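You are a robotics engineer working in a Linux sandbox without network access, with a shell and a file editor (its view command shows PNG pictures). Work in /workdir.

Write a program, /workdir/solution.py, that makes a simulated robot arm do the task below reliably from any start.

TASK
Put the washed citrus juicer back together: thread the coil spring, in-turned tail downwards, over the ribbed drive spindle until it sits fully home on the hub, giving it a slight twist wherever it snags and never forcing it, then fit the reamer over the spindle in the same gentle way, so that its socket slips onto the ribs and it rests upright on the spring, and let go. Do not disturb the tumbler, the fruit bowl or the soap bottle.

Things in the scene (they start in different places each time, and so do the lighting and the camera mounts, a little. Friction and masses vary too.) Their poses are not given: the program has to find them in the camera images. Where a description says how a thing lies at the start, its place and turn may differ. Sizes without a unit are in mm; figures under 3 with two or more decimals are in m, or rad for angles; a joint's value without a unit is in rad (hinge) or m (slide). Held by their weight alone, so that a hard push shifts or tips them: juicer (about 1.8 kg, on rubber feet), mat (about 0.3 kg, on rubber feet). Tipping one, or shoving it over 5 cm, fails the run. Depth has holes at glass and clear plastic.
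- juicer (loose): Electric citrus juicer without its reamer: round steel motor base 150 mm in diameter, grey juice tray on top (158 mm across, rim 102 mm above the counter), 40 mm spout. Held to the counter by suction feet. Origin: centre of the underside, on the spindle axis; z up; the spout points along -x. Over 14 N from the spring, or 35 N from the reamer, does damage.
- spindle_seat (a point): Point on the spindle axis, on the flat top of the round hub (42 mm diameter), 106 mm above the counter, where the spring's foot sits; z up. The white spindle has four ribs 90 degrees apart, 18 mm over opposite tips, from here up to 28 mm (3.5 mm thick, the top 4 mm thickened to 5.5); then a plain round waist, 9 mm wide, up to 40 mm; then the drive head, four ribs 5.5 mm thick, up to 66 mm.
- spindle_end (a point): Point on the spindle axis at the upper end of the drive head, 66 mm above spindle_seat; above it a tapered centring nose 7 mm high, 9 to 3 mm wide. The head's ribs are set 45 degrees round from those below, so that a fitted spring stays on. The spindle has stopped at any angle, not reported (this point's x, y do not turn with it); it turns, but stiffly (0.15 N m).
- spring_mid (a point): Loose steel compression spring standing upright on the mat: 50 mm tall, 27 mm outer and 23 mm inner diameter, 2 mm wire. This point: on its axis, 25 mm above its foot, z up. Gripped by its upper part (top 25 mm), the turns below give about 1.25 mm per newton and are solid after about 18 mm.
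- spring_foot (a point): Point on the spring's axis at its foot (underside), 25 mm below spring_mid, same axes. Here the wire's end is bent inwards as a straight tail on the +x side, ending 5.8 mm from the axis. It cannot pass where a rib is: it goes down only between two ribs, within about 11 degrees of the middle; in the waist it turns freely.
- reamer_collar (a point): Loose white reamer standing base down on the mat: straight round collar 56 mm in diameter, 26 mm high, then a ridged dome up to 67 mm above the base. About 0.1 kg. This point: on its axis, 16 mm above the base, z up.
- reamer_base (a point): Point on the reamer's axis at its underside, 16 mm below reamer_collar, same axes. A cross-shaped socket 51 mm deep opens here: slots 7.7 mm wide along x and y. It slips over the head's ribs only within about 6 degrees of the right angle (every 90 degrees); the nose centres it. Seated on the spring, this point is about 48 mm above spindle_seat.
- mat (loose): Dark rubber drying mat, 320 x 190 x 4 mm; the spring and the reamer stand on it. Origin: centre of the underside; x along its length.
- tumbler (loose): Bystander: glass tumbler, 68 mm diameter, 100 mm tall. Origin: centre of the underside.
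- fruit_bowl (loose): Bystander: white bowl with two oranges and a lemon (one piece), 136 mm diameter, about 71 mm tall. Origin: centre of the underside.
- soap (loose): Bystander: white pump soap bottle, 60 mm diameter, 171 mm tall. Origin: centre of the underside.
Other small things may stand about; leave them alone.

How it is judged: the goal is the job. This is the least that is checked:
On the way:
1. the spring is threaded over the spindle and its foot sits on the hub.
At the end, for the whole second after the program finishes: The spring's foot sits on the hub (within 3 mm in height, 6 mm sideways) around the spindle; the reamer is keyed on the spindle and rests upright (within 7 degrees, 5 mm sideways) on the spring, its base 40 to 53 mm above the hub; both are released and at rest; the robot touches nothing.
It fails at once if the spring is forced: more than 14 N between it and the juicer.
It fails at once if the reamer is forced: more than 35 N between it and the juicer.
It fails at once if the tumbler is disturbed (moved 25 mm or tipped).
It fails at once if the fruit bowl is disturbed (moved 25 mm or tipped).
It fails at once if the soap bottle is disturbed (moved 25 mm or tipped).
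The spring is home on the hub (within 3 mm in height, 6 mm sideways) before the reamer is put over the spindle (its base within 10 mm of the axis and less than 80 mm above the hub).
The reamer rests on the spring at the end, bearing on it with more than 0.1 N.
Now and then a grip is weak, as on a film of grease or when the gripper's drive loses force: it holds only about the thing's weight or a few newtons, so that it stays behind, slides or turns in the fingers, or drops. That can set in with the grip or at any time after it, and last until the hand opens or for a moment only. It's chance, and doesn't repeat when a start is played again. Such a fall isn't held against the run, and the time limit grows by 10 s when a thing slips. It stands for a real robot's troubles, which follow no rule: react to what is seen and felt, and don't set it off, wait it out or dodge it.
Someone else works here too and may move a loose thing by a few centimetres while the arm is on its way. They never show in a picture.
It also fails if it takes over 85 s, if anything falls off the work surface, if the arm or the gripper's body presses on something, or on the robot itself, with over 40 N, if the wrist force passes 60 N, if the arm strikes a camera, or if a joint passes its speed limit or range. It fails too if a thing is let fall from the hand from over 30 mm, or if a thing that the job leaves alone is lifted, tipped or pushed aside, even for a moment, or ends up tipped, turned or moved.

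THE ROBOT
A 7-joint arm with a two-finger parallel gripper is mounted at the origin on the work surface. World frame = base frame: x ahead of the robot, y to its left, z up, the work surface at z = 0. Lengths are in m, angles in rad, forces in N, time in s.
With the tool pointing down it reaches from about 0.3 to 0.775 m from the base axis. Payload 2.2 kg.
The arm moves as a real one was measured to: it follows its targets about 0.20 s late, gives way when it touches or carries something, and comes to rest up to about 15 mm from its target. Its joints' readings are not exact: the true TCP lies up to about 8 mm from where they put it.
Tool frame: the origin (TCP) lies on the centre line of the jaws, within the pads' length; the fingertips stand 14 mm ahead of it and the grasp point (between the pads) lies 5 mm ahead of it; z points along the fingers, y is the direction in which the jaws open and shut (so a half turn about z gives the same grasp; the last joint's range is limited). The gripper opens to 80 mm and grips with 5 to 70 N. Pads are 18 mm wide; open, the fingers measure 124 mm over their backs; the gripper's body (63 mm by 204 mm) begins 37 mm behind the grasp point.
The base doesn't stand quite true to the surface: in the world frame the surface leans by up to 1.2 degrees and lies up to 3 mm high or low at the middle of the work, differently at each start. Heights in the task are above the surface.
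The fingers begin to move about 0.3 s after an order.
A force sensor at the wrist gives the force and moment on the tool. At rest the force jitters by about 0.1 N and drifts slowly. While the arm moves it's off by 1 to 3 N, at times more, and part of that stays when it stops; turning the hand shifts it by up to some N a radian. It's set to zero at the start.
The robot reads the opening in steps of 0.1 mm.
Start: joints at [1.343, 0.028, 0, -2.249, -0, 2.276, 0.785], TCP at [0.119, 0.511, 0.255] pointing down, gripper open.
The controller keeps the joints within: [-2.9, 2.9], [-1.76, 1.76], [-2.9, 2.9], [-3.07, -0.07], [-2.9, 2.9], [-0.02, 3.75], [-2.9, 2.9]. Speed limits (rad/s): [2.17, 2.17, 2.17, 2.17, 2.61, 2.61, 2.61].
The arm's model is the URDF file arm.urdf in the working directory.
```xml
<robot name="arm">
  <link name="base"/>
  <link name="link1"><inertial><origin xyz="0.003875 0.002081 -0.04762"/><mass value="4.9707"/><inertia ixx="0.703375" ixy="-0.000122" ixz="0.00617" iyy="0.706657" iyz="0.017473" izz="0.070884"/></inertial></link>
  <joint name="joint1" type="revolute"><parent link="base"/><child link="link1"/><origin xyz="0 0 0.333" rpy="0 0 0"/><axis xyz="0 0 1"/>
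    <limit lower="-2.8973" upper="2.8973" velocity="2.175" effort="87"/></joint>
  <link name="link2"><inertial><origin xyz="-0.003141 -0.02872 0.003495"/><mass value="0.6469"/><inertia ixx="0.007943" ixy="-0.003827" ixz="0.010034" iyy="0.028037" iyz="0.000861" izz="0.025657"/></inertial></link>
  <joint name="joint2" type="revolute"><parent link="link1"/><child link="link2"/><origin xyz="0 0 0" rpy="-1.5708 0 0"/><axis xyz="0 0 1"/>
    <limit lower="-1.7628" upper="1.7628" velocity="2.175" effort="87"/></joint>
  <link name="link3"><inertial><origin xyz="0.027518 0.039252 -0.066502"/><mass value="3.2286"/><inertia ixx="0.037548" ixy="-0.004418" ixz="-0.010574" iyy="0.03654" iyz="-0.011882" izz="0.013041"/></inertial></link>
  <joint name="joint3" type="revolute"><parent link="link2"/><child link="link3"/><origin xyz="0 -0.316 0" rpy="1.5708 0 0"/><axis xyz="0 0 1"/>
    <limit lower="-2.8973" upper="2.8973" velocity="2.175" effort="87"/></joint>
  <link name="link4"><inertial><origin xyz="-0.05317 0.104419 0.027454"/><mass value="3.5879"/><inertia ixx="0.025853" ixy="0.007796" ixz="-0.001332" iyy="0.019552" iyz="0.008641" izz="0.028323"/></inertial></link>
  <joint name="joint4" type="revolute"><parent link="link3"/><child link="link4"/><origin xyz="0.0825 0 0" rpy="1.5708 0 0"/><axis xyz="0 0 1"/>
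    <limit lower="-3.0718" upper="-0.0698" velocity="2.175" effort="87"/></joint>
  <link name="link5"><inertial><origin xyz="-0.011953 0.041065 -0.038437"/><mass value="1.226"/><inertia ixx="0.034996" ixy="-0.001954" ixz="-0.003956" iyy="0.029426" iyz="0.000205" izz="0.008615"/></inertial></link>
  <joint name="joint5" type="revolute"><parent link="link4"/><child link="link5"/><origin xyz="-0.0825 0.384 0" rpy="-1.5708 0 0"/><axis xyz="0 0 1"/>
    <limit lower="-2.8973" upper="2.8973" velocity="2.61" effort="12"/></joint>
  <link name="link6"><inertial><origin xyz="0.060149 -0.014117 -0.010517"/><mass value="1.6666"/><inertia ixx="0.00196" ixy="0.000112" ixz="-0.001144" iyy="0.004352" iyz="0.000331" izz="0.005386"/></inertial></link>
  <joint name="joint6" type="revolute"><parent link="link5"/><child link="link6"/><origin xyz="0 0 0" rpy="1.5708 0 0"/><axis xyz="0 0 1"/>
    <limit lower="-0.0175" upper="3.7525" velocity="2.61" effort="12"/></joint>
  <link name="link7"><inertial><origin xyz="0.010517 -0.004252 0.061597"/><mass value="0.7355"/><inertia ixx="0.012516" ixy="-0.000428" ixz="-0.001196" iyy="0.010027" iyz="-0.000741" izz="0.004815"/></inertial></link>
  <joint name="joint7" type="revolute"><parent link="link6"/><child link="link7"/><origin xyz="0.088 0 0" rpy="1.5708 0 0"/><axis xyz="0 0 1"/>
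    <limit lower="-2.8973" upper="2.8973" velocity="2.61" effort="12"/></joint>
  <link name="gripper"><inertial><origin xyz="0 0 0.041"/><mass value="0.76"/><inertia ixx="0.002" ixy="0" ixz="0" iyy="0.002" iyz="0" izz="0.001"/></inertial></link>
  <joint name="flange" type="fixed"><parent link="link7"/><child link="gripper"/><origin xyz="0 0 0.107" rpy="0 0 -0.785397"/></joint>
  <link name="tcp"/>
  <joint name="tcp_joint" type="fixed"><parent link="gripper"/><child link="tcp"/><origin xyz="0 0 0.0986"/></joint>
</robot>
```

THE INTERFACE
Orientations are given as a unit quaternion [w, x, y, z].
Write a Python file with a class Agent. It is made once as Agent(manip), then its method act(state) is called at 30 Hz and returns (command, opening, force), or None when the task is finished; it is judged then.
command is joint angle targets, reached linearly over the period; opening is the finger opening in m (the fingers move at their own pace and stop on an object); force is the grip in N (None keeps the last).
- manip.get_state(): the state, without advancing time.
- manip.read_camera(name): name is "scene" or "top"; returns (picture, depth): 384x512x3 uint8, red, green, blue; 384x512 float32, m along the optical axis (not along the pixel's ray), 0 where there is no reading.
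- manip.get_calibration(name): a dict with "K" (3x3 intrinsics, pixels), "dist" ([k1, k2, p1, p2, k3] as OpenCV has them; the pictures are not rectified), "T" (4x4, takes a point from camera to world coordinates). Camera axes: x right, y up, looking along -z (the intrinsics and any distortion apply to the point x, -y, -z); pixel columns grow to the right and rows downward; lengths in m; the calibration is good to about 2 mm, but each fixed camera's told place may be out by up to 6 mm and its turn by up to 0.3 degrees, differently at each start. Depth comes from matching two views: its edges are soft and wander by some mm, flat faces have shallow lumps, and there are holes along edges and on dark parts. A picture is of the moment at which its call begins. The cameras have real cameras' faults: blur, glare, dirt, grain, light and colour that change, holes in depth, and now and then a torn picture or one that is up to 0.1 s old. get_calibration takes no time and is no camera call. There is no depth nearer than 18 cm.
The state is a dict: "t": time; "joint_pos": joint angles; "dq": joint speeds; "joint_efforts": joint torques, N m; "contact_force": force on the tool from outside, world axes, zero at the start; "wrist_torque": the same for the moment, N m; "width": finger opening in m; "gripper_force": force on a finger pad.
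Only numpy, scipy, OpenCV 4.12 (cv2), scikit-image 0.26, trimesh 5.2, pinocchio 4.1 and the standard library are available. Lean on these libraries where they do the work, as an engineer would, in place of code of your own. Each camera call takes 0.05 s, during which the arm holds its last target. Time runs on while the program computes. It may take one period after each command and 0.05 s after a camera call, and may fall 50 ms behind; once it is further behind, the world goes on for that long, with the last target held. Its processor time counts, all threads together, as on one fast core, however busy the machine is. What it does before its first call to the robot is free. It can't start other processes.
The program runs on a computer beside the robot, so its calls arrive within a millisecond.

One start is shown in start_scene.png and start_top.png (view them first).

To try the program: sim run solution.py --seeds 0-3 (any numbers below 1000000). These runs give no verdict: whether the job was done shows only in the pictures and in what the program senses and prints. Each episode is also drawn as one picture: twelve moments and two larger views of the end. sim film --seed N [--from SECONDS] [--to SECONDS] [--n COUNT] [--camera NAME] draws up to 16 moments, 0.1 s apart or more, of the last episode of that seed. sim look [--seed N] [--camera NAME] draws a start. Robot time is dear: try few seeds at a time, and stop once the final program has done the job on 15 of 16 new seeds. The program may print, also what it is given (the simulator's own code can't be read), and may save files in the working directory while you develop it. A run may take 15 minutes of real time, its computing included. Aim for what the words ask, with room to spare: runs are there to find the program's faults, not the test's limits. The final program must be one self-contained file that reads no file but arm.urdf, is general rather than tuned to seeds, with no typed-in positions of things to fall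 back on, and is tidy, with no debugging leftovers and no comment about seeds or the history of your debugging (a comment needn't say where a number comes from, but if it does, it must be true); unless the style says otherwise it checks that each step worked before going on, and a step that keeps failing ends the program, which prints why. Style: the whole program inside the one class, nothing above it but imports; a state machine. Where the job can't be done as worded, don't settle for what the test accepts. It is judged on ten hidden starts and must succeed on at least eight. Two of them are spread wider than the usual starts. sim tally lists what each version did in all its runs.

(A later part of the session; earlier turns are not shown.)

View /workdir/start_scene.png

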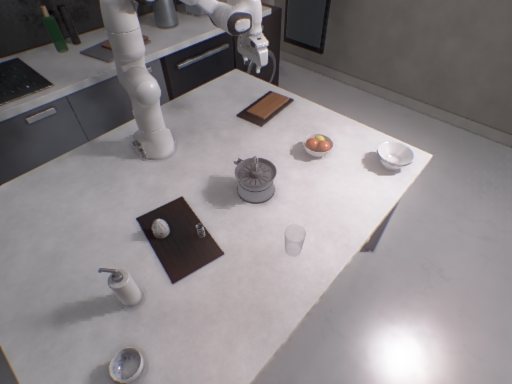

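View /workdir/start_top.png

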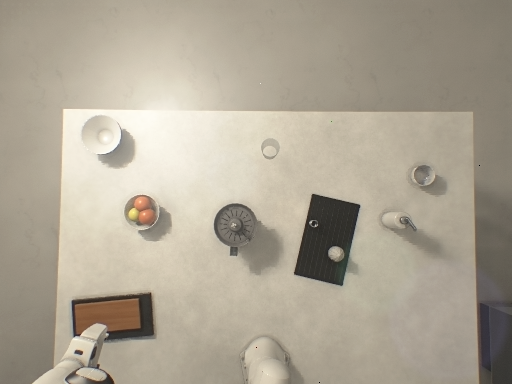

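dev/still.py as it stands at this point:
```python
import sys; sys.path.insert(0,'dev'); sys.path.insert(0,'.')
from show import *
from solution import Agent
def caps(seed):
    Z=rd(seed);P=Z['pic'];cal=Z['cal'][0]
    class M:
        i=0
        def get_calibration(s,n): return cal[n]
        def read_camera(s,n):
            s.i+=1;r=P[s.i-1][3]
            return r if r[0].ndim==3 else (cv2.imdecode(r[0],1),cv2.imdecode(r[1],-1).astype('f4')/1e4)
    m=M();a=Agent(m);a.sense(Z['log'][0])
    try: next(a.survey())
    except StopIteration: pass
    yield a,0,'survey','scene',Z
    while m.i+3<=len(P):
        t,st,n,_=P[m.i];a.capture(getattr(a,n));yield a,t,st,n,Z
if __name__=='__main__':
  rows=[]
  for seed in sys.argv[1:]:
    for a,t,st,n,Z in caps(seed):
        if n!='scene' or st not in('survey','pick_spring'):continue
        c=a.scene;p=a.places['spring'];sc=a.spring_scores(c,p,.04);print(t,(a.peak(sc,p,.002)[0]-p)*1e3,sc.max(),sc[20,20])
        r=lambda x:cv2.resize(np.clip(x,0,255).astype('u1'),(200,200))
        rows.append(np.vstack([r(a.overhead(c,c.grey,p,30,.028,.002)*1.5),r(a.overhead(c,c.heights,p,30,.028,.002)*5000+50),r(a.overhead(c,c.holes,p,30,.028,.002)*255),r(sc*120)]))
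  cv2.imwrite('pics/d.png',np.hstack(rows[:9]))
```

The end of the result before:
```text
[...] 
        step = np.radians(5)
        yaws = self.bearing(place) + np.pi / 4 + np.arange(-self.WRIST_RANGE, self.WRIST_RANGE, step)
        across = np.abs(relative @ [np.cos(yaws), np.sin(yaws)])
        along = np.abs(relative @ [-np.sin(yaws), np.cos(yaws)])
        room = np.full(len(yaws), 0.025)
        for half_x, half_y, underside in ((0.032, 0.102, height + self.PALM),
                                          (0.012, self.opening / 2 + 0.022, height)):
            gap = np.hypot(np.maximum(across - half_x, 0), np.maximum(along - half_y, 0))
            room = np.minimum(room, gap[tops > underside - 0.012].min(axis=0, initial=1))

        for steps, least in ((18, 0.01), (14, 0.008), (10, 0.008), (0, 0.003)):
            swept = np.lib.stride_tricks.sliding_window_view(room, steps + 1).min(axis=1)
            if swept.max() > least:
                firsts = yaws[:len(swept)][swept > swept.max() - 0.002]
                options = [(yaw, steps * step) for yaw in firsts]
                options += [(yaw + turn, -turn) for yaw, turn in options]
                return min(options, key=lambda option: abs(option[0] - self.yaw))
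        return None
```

```bash
cd /workdir; cat > /tmp/m.py <<'E'
import sys; sys.path.insert(0,'dev')
from still import *
np.set_printoptions(precision=0)
for seed in map(str,range(0,27)):
    a,t,st,n,Z=next(caps(seed));c=a.places['reamer'];p=a.places['spring']
    grey=a.overhead(a.top,a.top.grey,c,150,a.MAT,.002);ratio=cv2.medianBlur(grey.astype('u1'),31)/np.percentile(grey,70)
    S=[cv2.GaussianBlur(a.spring_scores(k,c,.3),(0,0),1.5) for k in(a.top,a.scene)];i,j=np.round((p-c)/.002+150).astype(int)
    X,Y=np.mgrid[:301,:301];o=(np.hypot(X-i,Y-j)>15)&(np.hypot(X-150,Y-150)>22);T=S[0]+S[1]
    R=a.reamer_scores(a.top,a.top.origin[:2],.5,a.MAT);ri,rj=np.unravel_index(R.argmax(),R.shape);r1=R.max();R[ri-12:ri+12,rj-12:rj+12]=0
    sat=cv2.cvtColor(cv2.blur(a.top.rgb,(3,3)),cv2.COLOR_RGB2HSV)[...,1]
    a.opening=.058;p1=a.plan_grips('spring',.036);a.opening=.08;p2=a.plan_grips('reamer',.025)
    print(seed,'ratio %.2f'%ratio[i,j],'spring %.2f+%.2f rival %.2f %.2f %.2f'%(S[0][i,j],S[1][i,j],T[o&(ratio<.55)].max(),T[o&(ratio<.75)].max(),T[o].max()),'reamer %.2f/%.2f sat %.0f'%(r1,R.max(),a.overhead(a.top,sat,c,8,.03,.002).max()),'turns',np.degrees([p1[1],p2[1]]),'r',np.array([np.hypot(*v) for v in a.places.values()])*1e3)
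E
python3 /tmp/m.py; sed -n 290,480p solution.py
```

```text
0 ratio 0.19 spring 2.18+1.45 rival 0.98 0.98 1.01 reamer 0.48/0.13 sat 19 turns [-90. -90.] r [712. 698. 562.]
1 ratio 0.28 spring 1.98+1.19 rival 1.16 1.94 1.99 reamer 0.54/0.12 sat 29 turns [-90. -90.] r [567. 581. 640.]
2 ratio 0.12 spring 2.27+1.44 rival 1.92 2.08 2.08 reamer 0.57/0.15 sat 44 turns [ 90. -90.] r [580. 578. 700.]
3 ratio 0.22 spring 1.41+1.25 rival 1.37 1.79 1.79 reamer 0.51/0.12 sat 25 turns [-90. -90.] r [630. 645. 538.]
4 ratio 0.17 spring 2.11+1.43 rival 0.81 1.97 2.27 reamer 0.53/0.13 sat 62 turns [-90. -90.] r [658. 506. 671.]
5 ratio 0.26 spring 1.95+1.26 rival 1.04 1.87 1.87 reamer 0.56/0.14 sat 27 turns [90. 90.] r [555. 607. 530.]
6 ratio 0.15 spring 2.10+1.73 rival 1.92 1.92 1.92 reamer 0.54/0.10 sat 39 turns [-90. -90.] r [564. 513. 700.]
7 ratio 0.17 spring 1.82+1.04 rival 1.83 1.84 1.84 reamer 0.54/0.12 sat 37 turns [90. 90.] r [434. 708. 569.]
8 ratio 0.18 spring 2.07+1.39 rival 0.96 0.98 1.04 reamer 0.48/0.11 sat 43 turns [-90.  90.] r [531. 658. 499.]
9 ratio 0.40 spring 2.14+0.76 rival 1.53 1.65 1.89 reamer 0.55/0.14 sat 27 turns [ 90. -90.] r [538. 555. 713.]
10 ratio 0.16 spring 2.51+1.54 rival 1.16 1.93 2.25 reamer 0.53/0.12 sat 36 turns [-90. -90.] r [545. 567. 677.]
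11 ratio 0.53 spring 2.35+1.62 rival 0.94 1.40 2.35 reamer 0.56/0.27 sat 35 turns [90. 90.] r [519. 534. 633.]
12 ratio 0.15 spring 2.76+1.06 rival 1.52 1.52 1.75 reamer 0.56/0.12 sat 50 turns [-90. -90.] r [599. 619. 552.]
13 ratio 0.24 spring 1.76+1.44 rival 1.02 1.02 1.07 reamer 0.58/0.12 sat 26 turns [ 90. -90.] r [559. 692. 661.]
14 ratio 0.20 spring 2.35+0.96 rival 1.20 1.74 1.74 reamer 0.54/0.13 sat 19 turns [ 90. -90.] r [543. 655. 436.]
15 ratio 0.16 spring 2.26+1.34 rival 1.02 1.04 1.04 reamer 0.54/0.14 sat 48 turns [-90. -90.] r [521. 568. 533.]
16 ratio 0.19 spring 2.13+0.95 rival 1.55 1.82 1.82 reamer 0.56/0.12 sat 53 turns [-90. -90.] r [656. 626. 521.]
17 ratio 0.18 spring 2.07+1.49 rival 1.09 1.09 1.09 reamer 0.57/0.15 sat 21 turns [90. 90.] r [586. 581. 424.]
18 ratio 0.24 spring 2.14+1.41 rival 1.17 2.21 2.21 reamer 0.51/0.21 sat 14 turns [90. 90.] r [540. 566. 619.]
19 ratio 0.26 spring 1.96+1.32 rival 1.60 2.23 2.23 reamer 0.57/0.13 sat 30 turns [-90.  90.] r [591. 558. 659.]
20 ratio 0.12 spring 2.02+0.97 rival 1.69 1.69 1.69 reamer 0.52/0.13 sat 22 turns [-90.  90.] r [675. 640. 471.]
21 ratio 0.14 spring 2.19+1.30 rival 0.94 0.98 0.98 reamer 0.50/0.12 sat 49 turns [ 90. -90.] r [548. 610. 625.]
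22 ratio 0.17 spring 2.24+1.35 rival 1.14 2.12 2.12 reamer 0.48/0.13 sat 31 turns [ 90. -90.] r [675. 473. 674.]
23 ratio 0.16 spring 2.47+1.65 rival 0.76 0.78 0.78 reamer 0.54/0.12 sat 66 turns [ 90. -90.] r [648. 446. 565.]
24 ratio 0.13 spring 2.22+1.49 rival 1.65 1.69 1.69 reamer 0.57/0.16 sat 51 turns [90. 90.] r [547. 570. 532.]
25 ratio 0.20 spring 2.30+1.57 rival 0.86 0.86 1.14 reamer 0.53/0.16 sat 35 turns [-90. -90.] r [612. 694. 531.]
26 ratio 0.14 spring 2.04+1.39 rival 0.97 1.84 2.03 reamer 0.55/0.11 sat 21 turns [-90. -90.] r [508. 571. 653.]
    def approach(self, thing, height, yaw=None):
        """Hover over a thing, and make sure that it has not been moved in the meantime."""
        for _ in range(self.MAX_VISITS):
            yield from self.travel(self.above(thing, height), yaw)
            if self.still_there(thing):
                yield from self.wait(0.2)
                self.tare()
                return True
            self.say(f"the {thing} is not where it was")
            if not (yield from self.look_again(thing)):
                break
        return False

    def approach_part(self, part, grip_height, height):
        """Hover over a part on the mat; returns the turn there is room for between two grips."""
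        for _ in range(self.MAX_VISITS):
            choice = self.plan_grips(part, grip_height)
            if choice is None:
                break
            yield from self.travel(self.above(part, height), choice[0])
            if self.still_there(part):
                yield from self.line_up(part)
                return choice[1]
            self.say(f"the {part} is not where it was")
            if not (yield from self.look_again(part)):
                break
        return None

    def line_up(self, thing):
        """Correct the hovering hand's place by where the top camera sees the wrist."""
        offset = self.cap_offset(thing)
        if offset is not None:
            self.offsets[thing] = offset + self.radial_axes() @ self.cap_bias
            yield from self.move(self.above(thing, self.height(self.goal)))
        yield from self.wait(0.25)
        self.tare()

    def stand_back(self, thing):
        """Move to where the arm hides the thing from neither camera."""
        bearing = self.bearing(self.places[thing]) + 0.55
        yield from self.travel(np.array([0.38 * np.cos(bearing), 0.38 * np.sin(bearing), self.CRUISE]))

    def look_again(self, thing):
        yield from self.stand_back(thing)
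        for _ in range(2):
            self.capture(self.top, self.scene)
            if self.locate(thing):
                self.map_obstacles()
                return True
        return False

    def pinch(self):
        """Close slowly on the spindle with the hand limp, so that it is drawn onto the axis."""
        jaw = self.rotation[:, 1].copy()
        self.yielding, self.grip = (jaw, 0.0), self.LIGHT_GRIP
        self.opening = min(self.width, 0.048)
        while self.opening > 0.012:
            self.opening -= 0.04 * self.DT
            yield
        yield from self.wait_for_fingers(0.3)
        shift = (self.tip - self.goal) @ jaw
        self.jump(self.goal + shift * jaw)
        self.yielding = None
        return shift

    def centre_on_spindle(self):
        """Pinch at right angles until two pinches running have the drive head well on the pads."""
        previous = False
        for attempt in range(4):
            if attempt:
                yield from self.release(0.056)
                yield from self.move(yaw=self.yaw + self.free_side() * np.pi / 2)
            shift = yield from self.pinch()
            caught = abs(self.width - self.HEAD_WIDTH) < 0.003
            if caught and previous and abs(shift) < 0.007:
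                return True
            previous = caught
        return False

    def crossed_grip(self, width, force, turn, play, leans=False):
        """Grip a part from two sides in turn until it is centred, and lift it off the mat.

        It is centred once a grip after the first shoves it less than play. A part that leans
        rather than slides on the rubber is lifted clear in every grip.
        """
        wide, spot = self.opening, self.goal.copy()
        for attempt in range(5):
            first = attempt == 0 and turn != 0
            yield from self.settle()
            shove = yield from self.close(self.LIGHT_GRIP if first and not leans else force)
            if not self.holding(width):
                return False
            centred = not first and (shove < play or turn == 0) and abs(self.width - width) < 0.004
            if centred or leans:
                yield from self.move(spot + self.up * (0.012 if centred else 0.004))
                yield from self.wait(0.15)
                if not self.holding(width):
                    return False
                if centred and self.pad_force > 0.7 * force:
                    return True
                if centred:
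                    self.say("the grip feels weak")
                    yield from self.lower(self.height(spot), 0.025)
                else:
                    yield from self.move(spot)
            yield from self.release(wide)
            yield from self.move(spot, self.yaw + turn * (-1) ** attempt)
        return False

    def holding(self, width):
        return self.width > 0.8 * width

    def put_back(self, part, opening):
        yield from self.travel(self.above(part, self.MAT + self.hold + 0.025))
        self.tare()
        yield from self.lower(self.MAT + 0.004, 0.025)
        yield from self.release(opening)

    def work_down(self, width, give, seat, snags, rate):
        """Lower the held part along the spindle, twisting while it snags, until it is seated.

        Levels are those of the part's underside above the hub. give: how far it shortens per
        newton; seat: the level under which only its seat can stop it; snags: the ranges of level
        in which it may be twisted. Returns "seated", "dropped" or "stuck", and the level.
        """
        yield from self.settle()
        if self.height() - self.HUB - self.hold > self.NOSE_TOP + 0.01:
            self.tare()
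        side, spin, unwind, bound = self.free_side(), 0.0, 0.0, 0
        snag, last_snag, snagged_for = None, 0.0, 0.0
        height, aside = self.height(), np.zeros(2)          # aside: off the axis, in the hand's x and y
        recent = deque([np.zeros(2)] * 3, maxlen=3)
        self.yielding = (self.up, 700.0)

        def on_ribs(level):
            return any(low < level < high for low, high in snags)

        while True:
            recent.append([self.force[2], self.torque[2]])
            load, moment = np.median(recent, axis=0)
            level = self.height() - self.HUB - self.hold + give * max(load, 0)
            palm_on_nose = self.height() < self.HUB + self.NOSE_TOP - self.PALM + 0.001
            if not self.holding(width):
                outcome = "dropped"
                break
            if palm_on_nose or bound > 1 or level < seat and load > 0.6 * self.PRESS:
                outcome = "seated"
                break
            if snagged_for > (8 if on_ribs(last_snag) else 2):
                outcome = "stuck"
                break

            if snag is None and load > 0.75 * self.PRESS:
                snag = level
            elif snag is not None and (level < snag - 0.002 or load < 0.35 * self.PRESS):
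                if snagged_for * rate > 1.4:
                    aside = (self.tip - self.on_spindle(self.height())) @ self.rotation[:, :2]
                snag = None
            if snag is not None:
                snagged_for, last_snag = snagged_for + self.DT, snag
            elif level < last_snag - 0.005:
                snagged_for = 0.0

            # A twist that meets a rib's flank is taken back; it then goes on the other way.
            if unwind <= 0 and -side * moment > 0.08 and side * spin > 0:
                side, spin, unwind, bound = -side, 0.0, 0.1, bound + 1
            if side * self.wrist_angle(self.yaw, self.goal) < -self.WRIST_RANGE:
                side = -side
            twist = unwind > 0 or snag is not None and on_ribs(snag)
            ramp = 0.08 if twist else 0.25
            spin += np.clip(side * rate * twist - spin, -ramp, ramp)
            unwind -= abs(spin) * self.DT
            self.yaw += spin * self.DT

            # When a twist past every rib has not freed it, it is off centre: feel about as well.
            reach = 0.0 if snag is None else np.clip(0.002 * (snagged_for * rate - 1.4), 0, 0.005)
            search = reach * np.array([np.sin(4.5 * snagged_for), 0.4 * np.sin(2.8 * snagged_for)])
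            push = self.force @ self.rotation[:, :2]
            excess = max(1 - 1.5 / (np.linalg.norm(push) + 1e-6), 0)
            aside = np.clip(aside + 0.003 * excess * push * self.DT, -0.006, 0.006)

            pace = 0.03 if level > self.NOSE_TOP + 0.004 else 0.022
            height += np.clip((0.011 if snag is None else 0.005) * (load - self.PRESS), -pace, pace) * self.DT
            height = max(height, self.height() - 0.012)
            self.goal = self.on_spindle(height) + self.rotation[:, :2] @ (aside + search)
            yield
        self.yielding = None
        self.jump(self.slide(self.goal, self.height()))
        if load > 1 and give:
            yield from self.move(self.goal + self.up * give * (load - 1))
        return outcome, level
```

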